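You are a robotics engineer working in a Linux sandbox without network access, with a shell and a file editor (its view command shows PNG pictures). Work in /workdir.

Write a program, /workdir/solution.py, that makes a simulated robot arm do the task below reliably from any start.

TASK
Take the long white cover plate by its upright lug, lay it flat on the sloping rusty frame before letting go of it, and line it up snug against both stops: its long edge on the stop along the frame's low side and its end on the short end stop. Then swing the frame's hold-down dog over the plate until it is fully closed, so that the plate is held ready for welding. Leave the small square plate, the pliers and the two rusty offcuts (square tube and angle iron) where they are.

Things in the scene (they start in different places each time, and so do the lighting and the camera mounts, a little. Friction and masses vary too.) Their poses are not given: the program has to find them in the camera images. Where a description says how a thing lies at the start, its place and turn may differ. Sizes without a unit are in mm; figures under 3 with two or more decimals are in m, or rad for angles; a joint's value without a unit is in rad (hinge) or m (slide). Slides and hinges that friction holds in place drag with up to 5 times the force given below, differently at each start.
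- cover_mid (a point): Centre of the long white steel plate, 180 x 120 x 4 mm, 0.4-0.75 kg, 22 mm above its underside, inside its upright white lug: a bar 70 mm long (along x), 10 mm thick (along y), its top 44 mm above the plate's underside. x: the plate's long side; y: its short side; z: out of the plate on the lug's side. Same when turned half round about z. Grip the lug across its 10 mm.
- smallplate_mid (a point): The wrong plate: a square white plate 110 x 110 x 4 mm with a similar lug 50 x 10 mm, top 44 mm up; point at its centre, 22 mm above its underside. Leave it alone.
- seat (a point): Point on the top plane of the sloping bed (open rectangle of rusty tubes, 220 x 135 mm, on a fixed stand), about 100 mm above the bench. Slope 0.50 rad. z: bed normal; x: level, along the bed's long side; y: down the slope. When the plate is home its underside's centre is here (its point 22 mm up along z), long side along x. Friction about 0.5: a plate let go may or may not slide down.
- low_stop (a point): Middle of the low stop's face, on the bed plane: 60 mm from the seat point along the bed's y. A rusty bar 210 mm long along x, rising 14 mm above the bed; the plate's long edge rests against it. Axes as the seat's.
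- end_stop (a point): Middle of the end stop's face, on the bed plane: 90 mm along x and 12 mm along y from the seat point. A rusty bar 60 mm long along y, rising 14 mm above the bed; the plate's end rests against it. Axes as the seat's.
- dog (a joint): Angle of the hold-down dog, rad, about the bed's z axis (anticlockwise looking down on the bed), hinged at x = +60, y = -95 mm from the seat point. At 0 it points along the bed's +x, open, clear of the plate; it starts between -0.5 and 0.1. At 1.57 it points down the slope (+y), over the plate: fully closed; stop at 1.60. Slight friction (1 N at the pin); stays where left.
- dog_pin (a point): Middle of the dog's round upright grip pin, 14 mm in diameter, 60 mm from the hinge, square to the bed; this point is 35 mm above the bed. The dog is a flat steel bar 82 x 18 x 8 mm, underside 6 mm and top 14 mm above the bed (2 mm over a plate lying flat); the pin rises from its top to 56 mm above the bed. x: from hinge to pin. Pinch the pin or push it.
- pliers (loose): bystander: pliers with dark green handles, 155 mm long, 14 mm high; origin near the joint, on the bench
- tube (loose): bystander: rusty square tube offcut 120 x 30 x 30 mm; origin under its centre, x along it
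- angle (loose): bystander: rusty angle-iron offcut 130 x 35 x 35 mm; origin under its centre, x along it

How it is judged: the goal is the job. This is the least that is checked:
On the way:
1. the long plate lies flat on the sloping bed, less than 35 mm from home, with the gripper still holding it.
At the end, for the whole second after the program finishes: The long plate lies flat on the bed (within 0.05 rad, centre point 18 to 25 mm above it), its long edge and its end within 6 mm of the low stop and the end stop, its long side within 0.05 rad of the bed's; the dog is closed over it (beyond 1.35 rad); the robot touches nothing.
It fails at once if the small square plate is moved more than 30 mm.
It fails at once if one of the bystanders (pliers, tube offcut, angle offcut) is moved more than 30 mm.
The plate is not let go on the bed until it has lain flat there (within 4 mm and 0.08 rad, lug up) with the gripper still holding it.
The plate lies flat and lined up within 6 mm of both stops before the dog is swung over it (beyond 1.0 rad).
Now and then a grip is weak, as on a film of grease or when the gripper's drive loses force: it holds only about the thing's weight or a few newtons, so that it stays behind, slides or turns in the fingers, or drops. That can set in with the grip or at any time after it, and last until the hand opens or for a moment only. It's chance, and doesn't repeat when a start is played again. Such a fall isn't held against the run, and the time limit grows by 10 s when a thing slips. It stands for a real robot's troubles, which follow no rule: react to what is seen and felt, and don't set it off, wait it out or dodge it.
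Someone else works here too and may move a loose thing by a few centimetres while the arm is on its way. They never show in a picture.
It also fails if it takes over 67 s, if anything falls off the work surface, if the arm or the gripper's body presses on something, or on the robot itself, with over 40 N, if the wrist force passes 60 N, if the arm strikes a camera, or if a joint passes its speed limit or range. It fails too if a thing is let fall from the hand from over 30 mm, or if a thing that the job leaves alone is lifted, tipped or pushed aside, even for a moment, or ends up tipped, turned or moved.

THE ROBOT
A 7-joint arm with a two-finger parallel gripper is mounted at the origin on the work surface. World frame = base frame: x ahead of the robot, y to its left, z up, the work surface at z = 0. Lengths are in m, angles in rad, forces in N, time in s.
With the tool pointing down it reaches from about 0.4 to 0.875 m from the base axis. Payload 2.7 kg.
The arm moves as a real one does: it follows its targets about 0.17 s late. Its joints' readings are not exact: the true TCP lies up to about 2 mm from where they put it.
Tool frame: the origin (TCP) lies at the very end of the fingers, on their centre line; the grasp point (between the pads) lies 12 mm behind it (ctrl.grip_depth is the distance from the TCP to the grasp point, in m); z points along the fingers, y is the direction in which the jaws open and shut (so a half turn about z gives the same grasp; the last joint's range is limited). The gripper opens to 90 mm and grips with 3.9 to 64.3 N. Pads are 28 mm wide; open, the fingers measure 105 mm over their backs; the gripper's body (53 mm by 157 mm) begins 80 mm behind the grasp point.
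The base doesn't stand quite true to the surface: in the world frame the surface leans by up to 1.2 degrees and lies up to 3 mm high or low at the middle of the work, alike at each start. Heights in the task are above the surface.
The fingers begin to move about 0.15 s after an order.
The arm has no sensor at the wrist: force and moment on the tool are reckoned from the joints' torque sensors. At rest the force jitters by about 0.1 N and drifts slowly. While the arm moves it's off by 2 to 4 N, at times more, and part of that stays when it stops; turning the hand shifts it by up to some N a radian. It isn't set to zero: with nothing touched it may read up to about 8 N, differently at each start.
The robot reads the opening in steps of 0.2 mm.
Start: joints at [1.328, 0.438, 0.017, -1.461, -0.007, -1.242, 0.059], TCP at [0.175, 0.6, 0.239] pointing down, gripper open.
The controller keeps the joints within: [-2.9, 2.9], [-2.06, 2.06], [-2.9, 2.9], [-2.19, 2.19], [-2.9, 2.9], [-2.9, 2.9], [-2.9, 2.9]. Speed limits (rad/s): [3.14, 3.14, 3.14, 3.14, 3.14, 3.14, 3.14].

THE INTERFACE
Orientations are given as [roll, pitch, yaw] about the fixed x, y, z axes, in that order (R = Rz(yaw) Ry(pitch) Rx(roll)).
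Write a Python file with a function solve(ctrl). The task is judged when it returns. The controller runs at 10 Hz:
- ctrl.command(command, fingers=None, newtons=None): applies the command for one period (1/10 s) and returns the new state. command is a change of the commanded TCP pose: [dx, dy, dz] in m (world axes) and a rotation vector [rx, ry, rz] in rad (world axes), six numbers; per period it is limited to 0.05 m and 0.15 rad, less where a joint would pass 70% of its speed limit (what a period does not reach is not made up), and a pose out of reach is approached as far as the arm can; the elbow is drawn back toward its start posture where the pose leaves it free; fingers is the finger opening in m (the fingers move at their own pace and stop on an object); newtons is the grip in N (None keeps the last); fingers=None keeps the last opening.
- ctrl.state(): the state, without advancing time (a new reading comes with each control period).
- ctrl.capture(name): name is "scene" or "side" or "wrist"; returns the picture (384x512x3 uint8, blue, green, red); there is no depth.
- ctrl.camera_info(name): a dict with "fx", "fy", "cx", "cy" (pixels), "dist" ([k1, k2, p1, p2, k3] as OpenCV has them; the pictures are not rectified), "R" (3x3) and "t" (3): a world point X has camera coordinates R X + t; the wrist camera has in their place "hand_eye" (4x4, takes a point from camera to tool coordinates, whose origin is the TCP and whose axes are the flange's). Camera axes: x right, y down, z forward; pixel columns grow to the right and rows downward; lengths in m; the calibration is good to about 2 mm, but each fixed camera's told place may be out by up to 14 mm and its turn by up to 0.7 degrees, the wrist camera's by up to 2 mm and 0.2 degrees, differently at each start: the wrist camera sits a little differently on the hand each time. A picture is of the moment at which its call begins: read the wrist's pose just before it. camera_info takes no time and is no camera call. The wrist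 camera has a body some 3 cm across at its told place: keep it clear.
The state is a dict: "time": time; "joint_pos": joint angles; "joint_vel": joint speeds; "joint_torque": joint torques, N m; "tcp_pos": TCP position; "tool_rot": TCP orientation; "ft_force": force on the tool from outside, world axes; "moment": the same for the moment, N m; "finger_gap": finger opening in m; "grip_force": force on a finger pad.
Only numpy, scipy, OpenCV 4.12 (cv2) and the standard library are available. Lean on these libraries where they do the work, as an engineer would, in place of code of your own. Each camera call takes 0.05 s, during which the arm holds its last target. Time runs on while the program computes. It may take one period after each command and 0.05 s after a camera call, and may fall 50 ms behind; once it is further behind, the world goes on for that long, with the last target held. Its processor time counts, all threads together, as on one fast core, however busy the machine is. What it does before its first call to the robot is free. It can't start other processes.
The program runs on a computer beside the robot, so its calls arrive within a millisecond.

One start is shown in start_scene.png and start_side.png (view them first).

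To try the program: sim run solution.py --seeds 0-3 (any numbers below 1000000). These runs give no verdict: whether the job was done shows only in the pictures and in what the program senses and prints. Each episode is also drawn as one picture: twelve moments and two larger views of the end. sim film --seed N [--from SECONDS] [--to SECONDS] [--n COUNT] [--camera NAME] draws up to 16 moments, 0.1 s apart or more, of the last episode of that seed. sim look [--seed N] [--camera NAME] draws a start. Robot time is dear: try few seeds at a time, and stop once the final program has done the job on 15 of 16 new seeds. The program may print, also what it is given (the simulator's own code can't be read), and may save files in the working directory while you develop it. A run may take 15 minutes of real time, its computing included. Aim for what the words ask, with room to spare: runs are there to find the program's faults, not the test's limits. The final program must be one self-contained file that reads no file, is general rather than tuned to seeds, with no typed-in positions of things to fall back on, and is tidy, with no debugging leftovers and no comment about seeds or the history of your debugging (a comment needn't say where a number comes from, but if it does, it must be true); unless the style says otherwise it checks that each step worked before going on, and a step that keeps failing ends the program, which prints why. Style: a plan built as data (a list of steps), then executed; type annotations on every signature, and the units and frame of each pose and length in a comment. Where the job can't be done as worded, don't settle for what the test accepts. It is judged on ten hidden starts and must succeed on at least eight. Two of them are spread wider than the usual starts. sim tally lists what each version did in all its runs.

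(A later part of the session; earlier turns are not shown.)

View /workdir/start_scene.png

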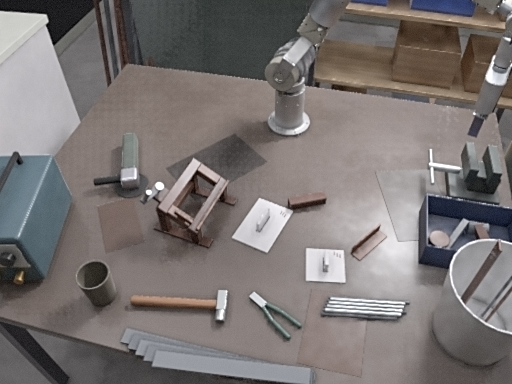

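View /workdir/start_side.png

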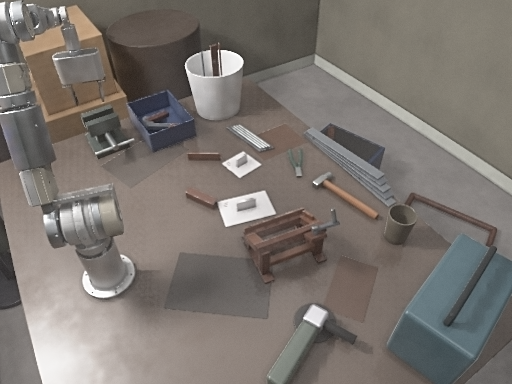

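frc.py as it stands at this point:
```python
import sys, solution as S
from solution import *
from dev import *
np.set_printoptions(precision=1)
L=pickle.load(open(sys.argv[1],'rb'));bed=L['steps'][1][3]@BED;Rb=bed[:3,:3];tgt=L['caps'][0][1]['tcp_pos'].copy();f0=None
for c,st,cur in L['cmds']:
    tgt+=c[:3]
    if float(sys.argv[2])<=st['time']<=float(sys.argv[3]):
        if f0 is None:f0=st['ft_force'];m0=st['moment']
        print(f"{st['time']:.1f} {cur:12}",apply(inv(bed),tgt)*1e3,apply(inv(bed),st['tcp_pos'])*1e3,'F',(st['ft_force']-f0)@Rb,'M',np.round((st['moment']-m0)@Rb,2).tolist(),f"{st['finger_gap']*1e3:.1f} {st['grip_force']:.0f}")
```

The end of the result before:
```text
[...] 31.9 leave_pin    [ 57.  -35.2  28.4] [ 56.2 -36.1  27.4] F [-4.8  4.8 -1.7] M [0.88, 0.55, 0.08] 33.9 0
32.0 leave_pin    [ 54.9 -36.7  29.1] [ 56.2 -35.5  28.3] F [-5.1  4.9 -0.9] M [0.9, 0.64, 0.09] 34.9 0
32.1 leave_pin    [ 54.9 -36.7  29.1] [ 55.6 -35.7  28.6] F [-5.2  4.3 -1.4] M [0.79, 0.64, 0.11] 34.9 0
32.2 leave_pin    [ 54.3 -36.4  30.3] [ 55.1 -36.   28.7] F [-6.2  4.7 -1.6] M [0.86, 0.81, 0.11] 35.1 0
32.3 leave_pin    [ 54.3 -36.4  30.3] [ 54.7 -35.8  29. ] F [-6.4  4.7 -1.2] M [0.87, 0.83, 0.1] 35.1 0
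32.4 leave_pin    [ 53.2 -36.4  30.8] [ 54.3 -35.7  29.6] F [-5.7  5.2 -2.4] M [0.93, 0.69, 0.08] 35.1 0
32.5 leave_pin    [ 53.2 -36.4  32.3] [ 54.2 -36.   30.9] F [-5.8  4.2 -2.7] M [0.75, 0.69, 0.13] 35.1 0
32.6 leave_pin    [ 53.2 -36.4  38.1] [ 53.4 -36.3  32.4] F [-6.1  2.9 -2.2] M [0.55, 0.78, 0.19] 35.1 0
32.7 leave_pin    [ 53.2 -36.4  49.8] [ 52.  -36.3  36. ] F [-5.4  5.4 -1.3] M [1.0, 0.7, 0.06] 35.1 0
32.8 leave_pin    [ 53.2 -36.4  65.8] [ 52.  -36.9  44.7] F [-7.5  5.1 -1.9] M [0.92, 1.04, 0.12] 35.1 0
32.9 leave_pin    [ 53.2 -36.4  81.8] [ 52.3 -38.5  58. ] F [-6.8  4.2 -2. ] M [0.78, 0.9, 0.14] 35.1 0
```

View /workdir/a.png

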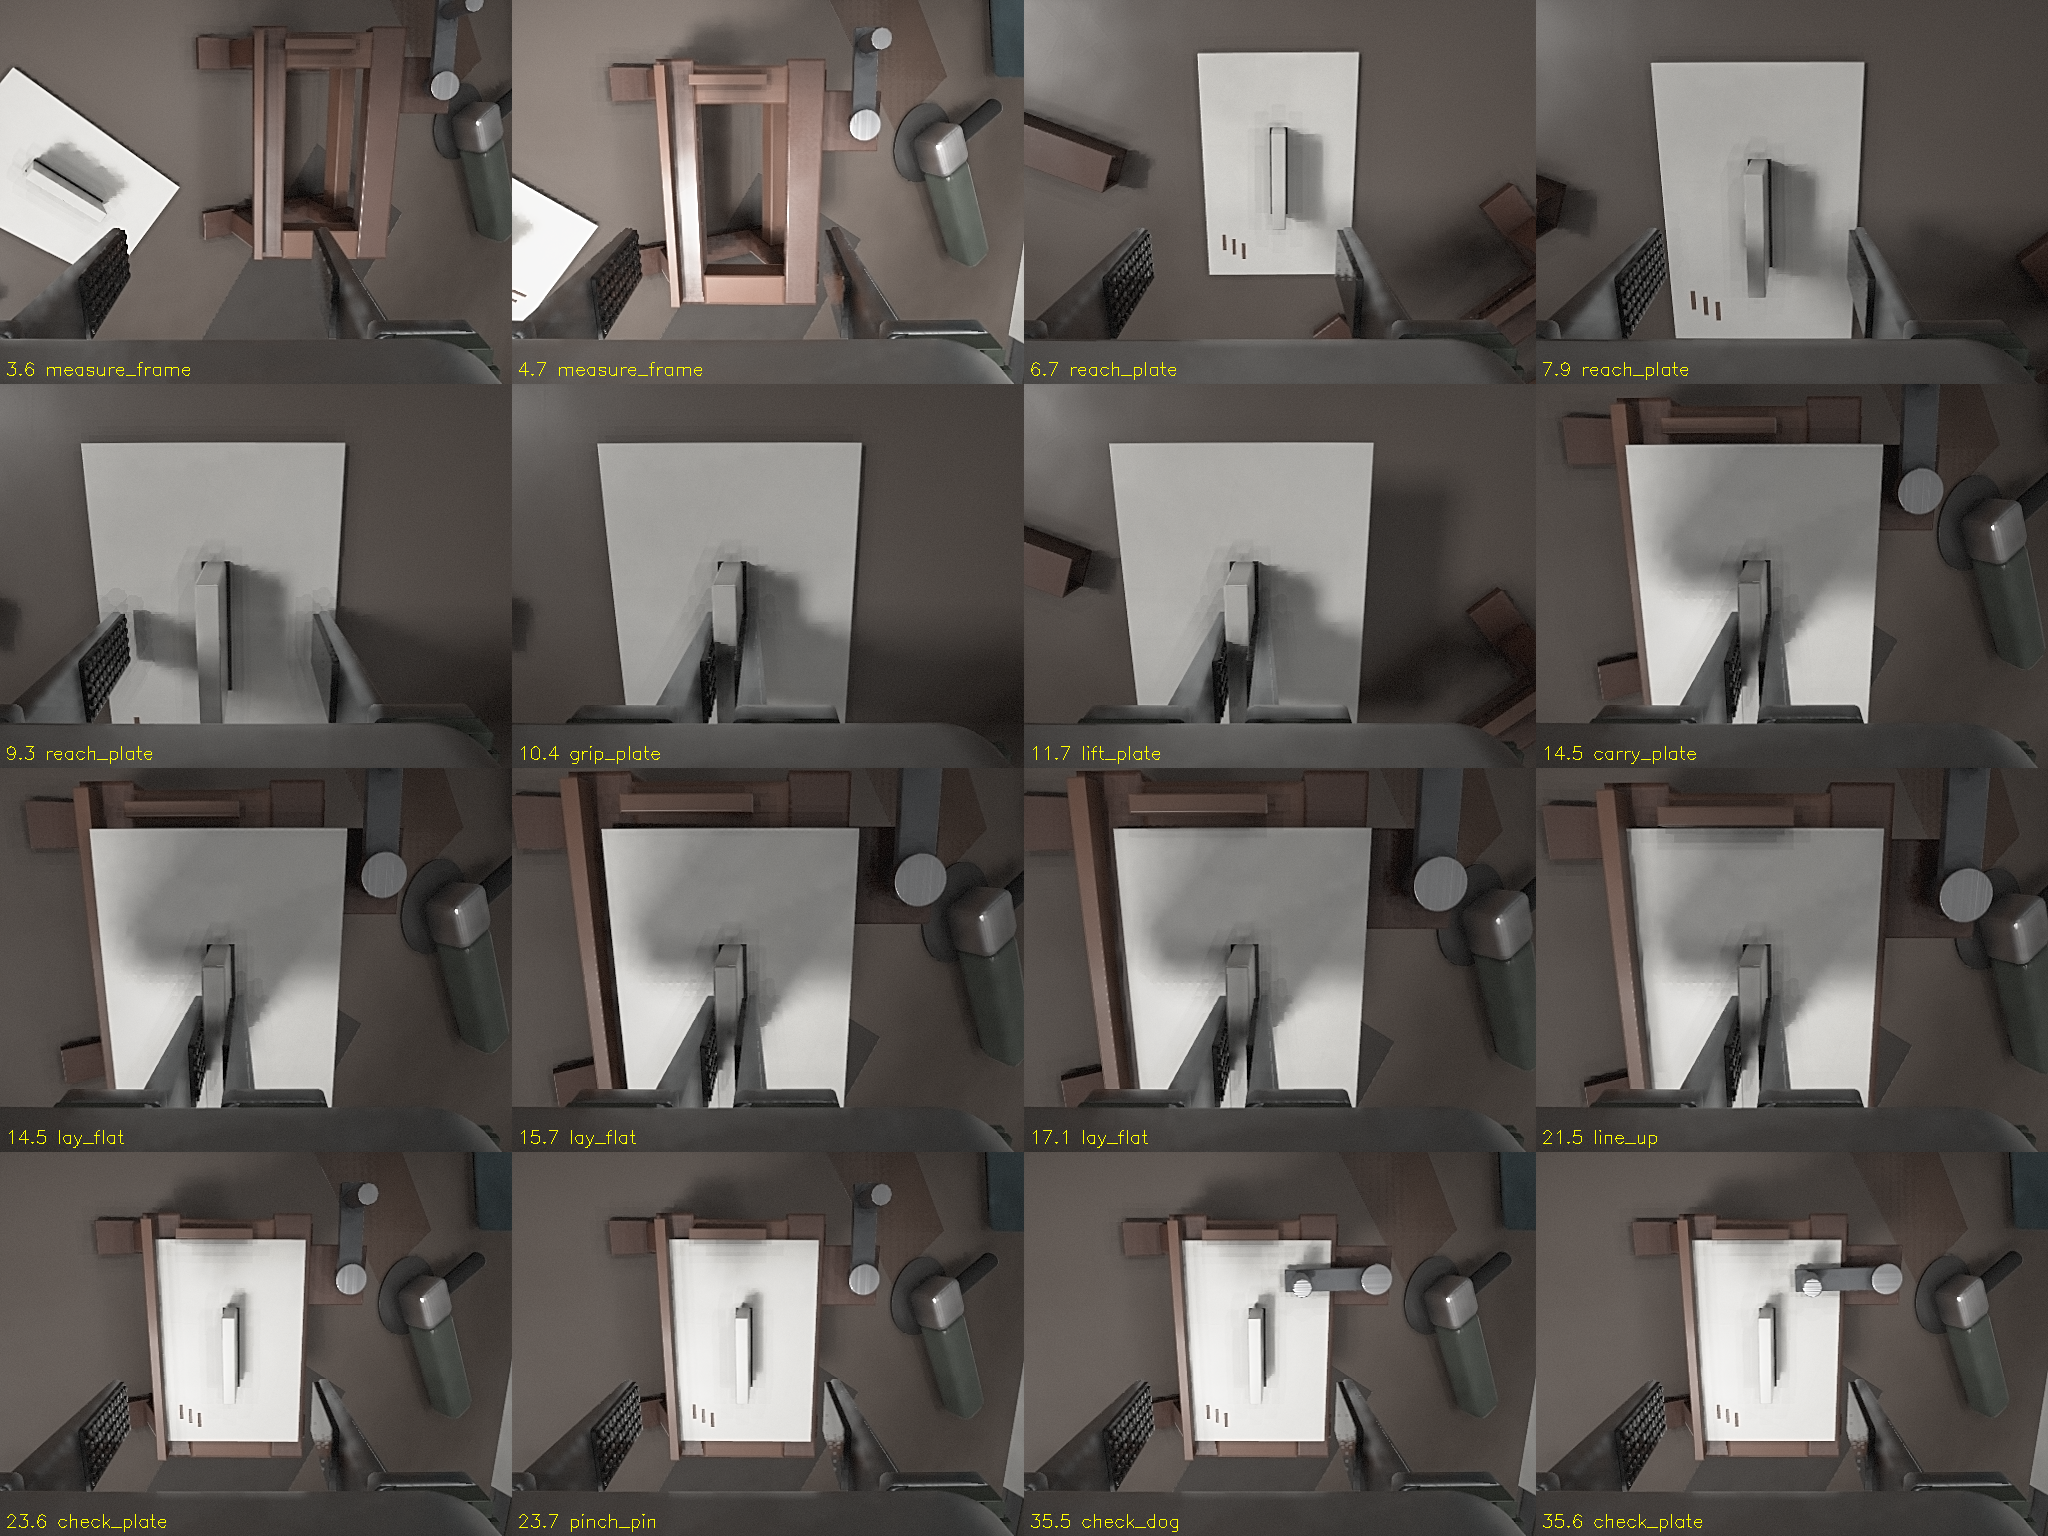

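```bash
cd /workdir; python3 frc.py d/r_21398068.pkl 9.3 14.6; python3 frc.py d/r_21398220.pkl 16 23.5
```

```text
9.3 reach_plate  [-25.1 238.2  24.5] [-25.  238.   25.6] F [0. 0. 0.] M [0.0, 0.0, 0.0] 89.6 0
9.5 grip_plate   [-25.1 238.2  24.5] [-24.9 238.1  25.6] F [ 0.2  0.1 -0.6] M [-0.06, -0.04, -0.01] 89.6 0
9.6 grip_plate   [-25.1 238.2  24.5] [-24.9 238.1  25.6] F [-0.   0.1 -0.6] M [-0.06, -0.02, -0.0] 86.9 0
9.7 grip_plate   [-25.1 238.2  24.5] [-24.9 238.1  25.6] F [ 0.  -0.1 -0.7] M [-0.1, -0.03, 0.0] 76.5 0
9.8 grip_plate   [-25.1 238.2  24.5] [-24.9 238.1  25.6] F [ 0.  -0.2 -0.8] M [-0.12, -0.02, 0.01] 64.9 0
9.9 grip_plate   [-25.1 238.2  24.5] [-24.9 238.1  25.6] F [ 0.1 -0.3 -0.7] M [-0.11, -0.03, 0.01] 52.8 0
10.0 grip_plate   [-25.1 238.2  24.5] [-24.9 238.1  25.6] F [ 0.1 -0.4 -0.7] M [-0.13, -0.03, 0.01] 40.8 0
10.1 grip_plate   [-25.1 238.2  24.5] [-24.9 238.1  25.6] F [ 0.  -0.3 -0.6] M [-0.13, -0.03, 0.01] 28.8 0
10.2 grip_plate   [-25.1 238.2  24.5] [-24.9 238.1  25.6] F [ 0.1 -0.3 -0.6] M [-0.11, -0.04, 0.0] 16.7 0
10.3 grip_plate   [-25.1 238.2  24.5] [-24.9 238.1  25.6] F [ 0.1 -0.6 -0.2] M [-0.2, -0.06, -0.02] 9.8 60
10.4 grip_plate   [-25.1 238.2  24.5] [-24.9 238.2  25.6] F [ 0.1 -0.6 -0.4] M [-0.21, -0.07, -0.03] 9.8 60
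10.5 lift_plate   [-25.1 237.8  25.2] [-24.9 238.1  25.6] F [ 0.2 -0.5 -0.5] M [-0.2, -0.08, -0.03] 9.8 60
10.6 lift_plate   [-25.2 236.   28.5] [-24.9 238.2  25.6] F [ 0.2 -0.5 -0.4] M [-0.2, -0.09, -0.04] 9.8 60
10.7 lift_plate   [-25.3 231.9  35.7] [-25.6 238.   25.6] F [ 0.8  1.4 -3.5] M [-0.11, -0.34, -0.13] 9.8 60
10.8 lift_plate   [-25.4 225.9  46.6] [-29.8 235.9  28.5] F [ 0.3  3.5 -5.7] M [0.0, -0.08, -0.07] 9.8 60
10.9 lift_plate   [-25.6 218.8  59.3] [-31.4 231.9  37.6] F [-1.1  4.7 -7.9] M [-0.12, 0.04, 0.05] 9.8 60
11.0 lift_plate   [-25.7 211.6  72.3] [-28.7 225.1  51.1] F [-0.2  3.7 -6. ] M [-0.06, -0.05, -0.01] 9.8 60
11.1 lift_plate   [-25.9 204.3  85.3] [-27.8 217.8  64.4] F [-0.5  2.7 -5.4] M [-0.09, 0.03, 0.05] 9.8 60
11.2 lift_plate   [-26.1 197.6  97.2] [-28.  210.7  77.3] F [-0.5  3.  -6.1] M [-0.19, -0.0, 0.04] 9.8 60
11.3 lift_plate   [-26.2 192.8 105.9] [-28.  203.9  89.6] F [-0.8  3.2 -5.8] M [-0.11, 0.04, 0.05] 9.8 60
11.4 lift_plate   [-26.2 190.4 110.2] [-27.7 197.9  99.9] F [ 0.3  3.6 -5.7] M [-0.08, -0.1, -0.07] 9.8 60
11.5 lift_plate   [-26.3 189.8 111.3] [-26.8 193.4 107.1] F [ 0.2  2.7 -3.9] M [0.04, -0.04, -0.04] 9.8 60
11.6 lift_plate   [-26.3 189.8 111.3] [-26.5 191.1 110.5] F [-0.7  2.4 -5.1] M [-0.13, 0.05, 0.08] 9.8 60
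11.7 lift_plate   [-26.3 189.8 111.3] [-26.6 190.4 111.5] F [ 0.9  2.7 -5.9] M [-0.19, -0.17, -0.11] 9.8 60
11.9 carry_plate  [-26.1 189.3 111.3] [-26.6 190.1 111.8] F [ 1.1  3.  -6.3] M [-0.19, -0.21, -0.15] 9.8 60
12.0 carry_plate  [-25.5 187.2 111.5] [-26.4 189.8 112.1] F [ 0.6  3.4 -6.4] M [-0.17, -0.14, -0.07] 9.8 60
12.1 carry_plate  [-24.4 182.9 112. ] [-25.8 187.7 112.1] F [-0.3  3.4 -4.4] M [0.08, 0.02, 0.01] 9.8 60
12.2 carry_plate  [-22.8 177.1 112.5] [-24.6 183.6 112.1] F [-0.1  4.4 -6.3] M [-0.02, -0.04, -0.02] 9.8 60
12.3 carry_plate  [-21.1 170.8 113.1] [-23.2 178.6 112.5] F [ 0.4  2.4 -5.8] M [-0.19, -0.08, -0.04] 9.8 60
12.4 carry_plate  [-19.4 164.5 113.7] [-21.6 172.8 113.1] F [-0.5  1.9 -6.8] M [-0.42, 0.02, 0.08] 9.8 60
12.5 carry_plate  [-17.7 158.2 114.3] [-19.9 166.6 113.7] F [ 3.   2.4 -5.1] M [-0.13, -0.38, -0.35] 9.8 60
12.6 carry_plate  [-16.  151.8 114.9] [-18.2 160.3 114.3] F [ 2.5  2.7 -6. ] M [-0.2, -0.31, -0.29] 9.8 60
12.7 carry_plate  [-14.2 145.5 115.6] [-16.5 153.9 114.9] F [ 0.9  1.1 -6.5] M [-0.48, -0.11, -0.09] 9.8 60
12.8 carry_plate  [-12.5 139.2 116.2] [-14.9 147.8 115.6] F [ 2.6  1.4 -6.2] M [-0.41, -0.3, -0.29] 9.8 60
12.9 carry_plate  [-10.8 132.8 116.8] [-13.3 141.9 116.4] F [ 1.4  1.8 -6. ] M [-0.34, -0.15, -0.14] 9.8 60
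13.0 carry_plate  [ -9.2 125.6 116.5] [-11.6 136.1 117.3] F [ 1.9  1.4 -7.2] M [-0.52, -0.18, -0.21] 9.8 60
13.1 carry_plate  [ -8.1 115.4 113.8] [-10.  129.5 117.7] F [ 2.2  0.7 -5.6] M [-0.43, -0.22, -0.23] 9.8 60
13.2 carry_plate  [ -7.4 101.4 107.6] [ -8.5 120.8 116.7] F [ 2.4  0.1 -6.3] M [-0.56, -0.23, -0.26] 9.8 60
13.3 carry_plate  [-7.2 84.4 98.8] [ -7.2 107.5 113.3] F [ 2.2 -0.6 -7.4] M [-0.68, -0.21, -0.21] 9.8 60
13.4 carry_plate  [-7.2 66.6 89.3] [ -5.7  91.6 108.2] F [ 2.2 -0.  -7.5] M [-0.52, -0.22, -0.16] 9.8 60
13.5 carry_plate  [-7.1 48.7 79.7] [ -4.   74.3 101.3] F [ 1.4 -0.2 -6.4] M [-0.3, -0.16, -0.03] 9.8 60
13.6 carry_plate  [-7.  30.8 70.1] [-3.5 56.9 92.2] F [ 3.7 -0.8 -7.6] M [-0.32, -0.51, -0.18] 9.8 60
13.7 carry_plate  [-7.  14.4 61.3] [-3.5 39.5 82.5] F [ 2.1 -0.8 -6.6] M [-0.1, -0.33, 0.02] 9.8 37
13.8 carry_plate  [-6.9  2.5 54.9] [-3.5 22.9 73.3] F [ 2.4 -0.2 -6.9] M [0.15, -0.42, 0.07] 9.8 60
13.9 carry_plate  [-6.9 -3.5 51.7] [-3.5  9.3 65.9] F [ 2.3  0.1 -6.6] M [0.36, -0.43, 0.14] 9.8 60
14.0 carry_plate  [-6.9 -5.  50.9] [-3.6  0.3 60.9] F [ 2.6 -0.4 -6.8] M [0.35, -0.48, 0.15] 9.8 60
14.1 carry_plate  [-6.9 -5.  50.9] [-3.9 -3.8 57.6] F [ 2.3 -1.  -6.9] M [0.28, -0.44, 0.18] 9.8 60
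14.2 carry_plate  [-6.9 -5.  50.9] [-5.1 -4.9 55.1] F [ 2.7 -1.7 -6.9] M [0.18, -0.51, 0.14] 9.8 60
14.3 carry_plate  [-6.9 -5.  50.9] [-5.9 -5.5 53.8] F [ 2.  -0.9 -7.2] M [0.3, -0.41, 0.19] 9.8 60
14.4 carry_plate  [-6.9 -5.  50.9] [-6.3 -5.9 53.3] F [ 2.4 -1.3 -7.2] M [0.24, -0.47, 0.17] 9.8 60
14.5 carry_plate  [-6.9 -5.  50.9] [-6.7 -6.5 52.9] F [ 2.7 -1.4 -7.1] M [0.21, -0.52, 0.15] 9.8 60
16.1 lay_flat     [-7.3 -6.6 18.1] [-6.7 -6.2 26. ] F [0. 0. 0.] M [0.0, 0.0, 0.0] 9.8 60
16.2 lay_flat     [-7.3 -6.6 16.2] [-7.  -6.5 21.4] F [ 0.2  1.4 -0.1] M [0.04, -0.0, 0.1] 9.8 60
16.3 lay_flat     [-7.3 -6.6 15.8] [-7.2 -6.6 18.5] F [-0.3  1.9  0.5] M [0.04, -0.04, 0.14] 9.8 60
16.4 lay_flat     [-7.3 -6.6 15.8] [-7.2 -6.7 17.2] F [0.  1.1 0.1] M [0.04, -0.02, 0.08] 9.8 60
16.5 lay_flat     [-7.3 -6.6 15.8] [-7.1 -6.9 16.8] F [0.1 0.9 0.3] M [0.03, -0.03, 0.07] 9.8 60
16.6 lay_flat     [-7.3 -6.6 14.9] [-7.3 -7.3 16.6] F [-0.2  1.3  0.9] M [0.02, -0.05, 0.1] 9.8 60
16.7 lay_flat     [-7.3 -6.6 14. ] [-7.2 -7.4 16.1] F [-0.7  0.9  1.3] M [0.0, -0.07, 0.05] 9.8 60
16.8 lay_flat     [-7.3 -6.6 13.1] [-7.1 -7.3 15.3] F [-1.   0.7  0.4] M [0.02, 0.01, 0.02] 9.8 60
16.9 lay_flat     [-7.3 -6.6 12.2] [-7.  -7.3 14.5] F [-0.1  1.3 -0.2] M [0.04, 0.02, 0.1] 9.8 60
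17.0 lay_flat     [-7.3 -6.6 11.3] [-6.9 -7.3 13.6] F [-0.6  0.9  0.4] M [0.02, -0.0, 0.05] 9.8 60
17.1 lay_flat     [-7.3 -6.6 10.4] [-6.7 -7.3 12.8] F [-0.   1.3  0.7] M [0.03, -0.04, 0.1] 9.8 60
17.2 lay_flat     [-7.3 -6.6  9.5] [-6.7 -7.2 11.9] F [0.2 2.6 1.3] M [0.06, -0.11, 0.19] 9.8 60
17.3 lay_flat     [-7.3 -6.6  8.6] [-7.2 -6.9 10.8] F [0.3 1.  0. ] M [0.04, 0.01, 0.07] 9.8 60
17.4 lay_flat     [-7.3 -6.6  7.7] [-7.  -6.9 10. ] F [-0.3  1.2  3. ] M [-0.09, -0.13, 0.06] 9.8 60
17.5 lay_flat     [-7.3 -6.6  6.8] [-6.7 -6.9  9.5] F [-1.1  2.4 10.3] M [-0.18, -0.01, 0.03] 9.8 60
17.6 lay_flat     [-7.3 -6.6 10. ] [-6.7 -6.9  9.3] F [-2.9  4.3 21.2] M [0.03, 0.3, 0.05] 9.8 60
17.7 lay_flat     [-7.3 -6.6 10. ] [-6.7 -6.9  9.3] F [-2.4  2.4 20.3] M [-0.44, 0.19, 0.04] 9.8 60
17.8 lay_flat     [-7.3 -6.6 10. ] [-6.7 -6.9  9.3] F [ 0.9  2.4 15.6] M [-0.48, -0.48, 0.05] 9.8 60
17.9 lay_flat     [-7.3 -6.6 10. ] [-6.8 -7.   9.3] F [ 1.8  2.2 13.5] M [-0.49, -0.64, 0.14] 9.8 60
18.1 line_up      [-7.3 -5.7 10. ] [-6.9 -7.   9.4] F [ 1.9  1.8 11.7] M [-0.54, -0.72, 0.18] 9.8 60
18.2 line_up      [-7.3 -4.8 10. ] [-7.  -7.   9.6] F [1.4 0.  9.2] M [-0.64, -0.69, 0.14] 9.8 60
18.3 line_up      [-7.3 -3.9 10. ] [-7.2 -6.6  9.8] F [ 1.  -0.6  4.9] M [-0.42, -0.45, -0.0] 9.8 60
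18.4 line_up      [-7.3 -3.  10. ] [-7.  -5.8 10.2] F [-0.4  0.1  1.7] M [-0.11, -0.1, -0.01] 9.8 60
18.5 line_up      [-7.3 -2.1 10. ] [-6.9 -4.6 10.6] F [-1.   0.5 -0.5] M [0.04, 0.08, 0.0] 9.8 60
18.6 line_up      [-7.3 -1.2 10. ] [-7.  -3.3 10.9] F [-0.1  0.7 -0.8] M [0.05, 0.07, 0.05] 9.8 60
18.7 line_up      [-7.3 -0.3 10. ] [-6.9 -2.3 11.2] F [ 1.  -0.3 -0.2] M [-0.0, 0.01, 0.01] 9.8 60
18.8 line_up      [-7.3  0.6 10. ] [-7.  -1.2 11.1] F [ 1.  -0.1 -1.4] M [0.04, 0.1, 0.01] 9.8 60
18.9 line_up      [-7.3  1.5 10. ] [-7.2 -0.1 11. ] F [ 0.7 -0.3 -0.6] M [0.02, 0.04, -0.02] 9.8 60
19.0 line_up      [-7.3  2.4 10. ] [-7.4  0.8 11. ] F [ 0.5 -1.4 -0.8] M [-0.01, 0.06, -0.1] 9.8 60
19.1 line_up      [-7.3  3.3 10. ] [-7.6  1.5 11. ] F [ 0.1 -1.9 -1.2] M [-0.25, 0.12, -0.17] 9.8 60
19.2 line_up      [-7.3  4.2 10. ] [-7.7  1.7 11.1] F [ 0.5 -3.9 -0.9] M [-0.72, -0.06, -0.19] 9.8 60
19.3 line_up      [-7.3  5.1 10. ] [-7.7  1.7 11.2] F [ 1.2 -7.2 -0.6] M [-1.46, -0.13, -0.13] 9.8 60
19.4 line_up      [-7.3  1.5 10. ] [-7.7  1.7 11.2] F [ 1.9 -6.7 -0.4] M [-1.39, -0.1, -0.04] 9.8 60
19.5 line_up      [-7.3  1.5 10. ] [-7.7  1.7 11.2] F [ 1.9 -8.  -0.4] M [-1.58, -0.11, -0.16] 9.8 60
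19.6 line_up      [-7.3  1.5 10. ] [-7.8  1.7 11.1] F [ 2.4 -8.5 -0.6] M [-1.72, -0.26, -0.3] 9.8 60
19.7 line_up      [-7.3  1.5 10. ] [-8.2  1.7 11. ] F [ 1.2 -6.4 -0.2] M [-1.43, -0.22, -0.2] 9.8 60
19.8 line_up      [-6.4  1.5 10. ] [-8.3  1.7 11. ] F [ 0.8 -6.1 -0.8] M [-1.38, -0.17, -0.2] 9.8 60
19.9 line_up      [-5.5  1.5 10. ] [-8.4  1.7 11. ] F [ 1.  -7.2 -1.1] M [-1.56, -0.17, -0.22] 9.8 60
20.0 line_up      [-4.6  1.5 10. ] [-8.6  1.7 10.6] F [ 1.1 -8.9  1.1] M [-1.98, -0.23, -0.22] 9.8 60
20.1 line_up      [-3.7  1.5 10. ] [-8.7  1.8 10.3] F [-2.5 -8.2  3.2] M [-2.06, 0.28, -0.19] 9.8 60
20.2 line_up      [-2.8  1.5 10. ] [-8.1  1.8 10.1] F [-2.2 -7.2  3.7] M [-2.07, 0.29, -0.09] 9.8 60
20.3 line_up      [-1.9  1.5 10. ] [-7.2  1.8 10.1] F [-2.9 -6.4  3. ] M [-1.85, 0.31, -0.08] 9.8 60
20.4 line_up      [-1.   1.5 10. ] [-5.9  1.7 10.1] F [-3.1 -3.3  3.2] M [-1.44, 0.22, 0.04] 9.8 60
20.5 line_up      [-0.1  1.5 10. ] [-4.2  1.6 10.2] F [-0.8  0.   2.7] M [-0.31, -0.01, 0.03] 9.8 60
20.6 line_up      [ 0.8  1.5 10. ] [-2.7  1.2 10.3] F [-0.2  0.4  2.9] M [-0.08, -0.14, 0.01] 9.8 60
20.7 line_up      [ 1.7  1.5 10. ] [-1.1  1.4 10.5] F [-0.3 -1.1  0.1] M [-0.07, 0.03, -0.1] 9.8 60
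20.8 line_up      [ 2.6  1.5 10. ] [ 0.2  1.5 10.8] F [-3.8 -1.8  0.5] M [-0.35, 0.41, -0.21] 9.8 60
20.9 line_up      [ 3.5  1.5 10. ] [ 0.2  1.5 10.6] F [-5.9 -1.   2.1] M [-0.39, 0.9, -0.13] 9.8 60
21.0 line_up      [ 0.1  1.5 10. ] [ 0.2  1.6 10.5] F [-7.5 -0.2  4.3] M [-0.38, 1.09, -0.08] 9.8 60
21.1 line_up      [ 0.1  1.5 10. ] [ 0.2  1.6 10.5] F [-7.5 -0.5  4.5] M [-0.39, 1.12, -0.1] 9.8 60
21.2 line_up      [ 0.1  1.5 10. ] [ 0.2  1.6 10.5] F [-7.5 -0.5  4.4] M [-0.39, 1.13, -0.1] 9.8 60
21.3 line_up      [ 0.1  1.5 10. ] [ 0.2  1.6 10.5] F [-7.4 -0.5  4.4] M [-0.39, 1.13, -0.09] 9.8 60
21.4 line_up      [0.1 1.5 9.1] [ 0.2  1.6 10.5] F [-7.5 -0.7  4.4] M [-0.41, 1.11, -0.14] 9.8 60
21.5 line_up      [0.1 1.5 8.2] [ 0.2  1.6 10.5] F [-7.5 -0.7  4.6] M [-0.42, 1.11, -0.14] 9.8 60
21.6 line_up      [0.1 1.5 7.3] [ 0.2  1.6 10.5] F [-7.2 -1.3  5.3] M [-0.5, 1.09, -0.15] 9.8 60
21.7 line_up      [0.1 1.5 6.4] [ 0.1  1.7 10. ] F [-9.8 -4.8  9. ] M [-1.45, 1.25, -0.2] 9.8 60
21.8 line_up      [0.1 1.5 6.4] [0.1 1.8 9.6] F [-10.8  -7.8  12.4] M [-2.3, 1.44, -0.12] 9.8 60
21.9 line_up      [0.1 1.5 6.4] [0.1 1.8 9.4] F [-11.5  -4.3  15.3] M [-1.75, 1.51, -0.07] 9.8 60
22.0 line_up      [0.1 1.5 9.4] [0.1 1.8 9.4] F [-11.9  -4.1  15.7] M [-1.71, 1.55, -0.11] 9.8 60
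22.1 line_up      [0.1 1.5 9.4] [0.1 1.8 9.4] F [-11.6  -4.1  15.6] M [-1.7, 1.53, -0.15] 9.8 60
22.2 line_up      [0.1 1.5 9.4] [0.1 1.8 9.4] F [-11.6  -4.1  15.6] M [-1.7, 1.54, -0.18] 9.8 60
22.3 line_up      [0.1 1.5 9.4] [0.1 1.8 9.4] F [-11.3  -5.1  15.3] M [-1.9, 1.51, -0.19] 9.8 60
22.9 release_plate [0.1 1.5 9.4] [0.1 1.8 9.4] F [-9.1 -4.1 15.7] M [-1.72, 1.04, -0.17] 9.8 60
23.0 release_plate [0.1 1.5 9.4] [0.7 2.2 9.4] F [ 0.5 -0.5  6.7] M [-0.5, -0.14, 0.07] 12.4 0
23.1 release_plate [1.9 2.7 8.5] [1.5 2.7 9.5] F [-0.9 -0.8  6.6] M [-0.59, -0.1, 0.12] 22.8 0
23.2 release_plate [1.9 2.7 8.5] [2.4 3.2 9.8] F [-0.4 -1.9  5.1] M [-0.56, 0.02, 0.04] 34.7 0
23.3 release_plate [3.4 3.5 8.8] [ 2.3  2.8 10. ] F [ 0.6 -2.   4.8] M [-0.57, 0.03, 0.07] 39.4 0
23.4 release_plate [3.4 3.5 8.8] [ 2.7  3.1 10.1] F [-0.2 -2.1  5. ] M [-0.57, 0.04, 0.03] 40.0 0
23.5 release_plate [3.8 3.4 9.1] [ 3.6  3.4 10.1] F [ 0.4 -1.6  4.9] M [-0.56, 0.01, 0.08] 40.0 0
```

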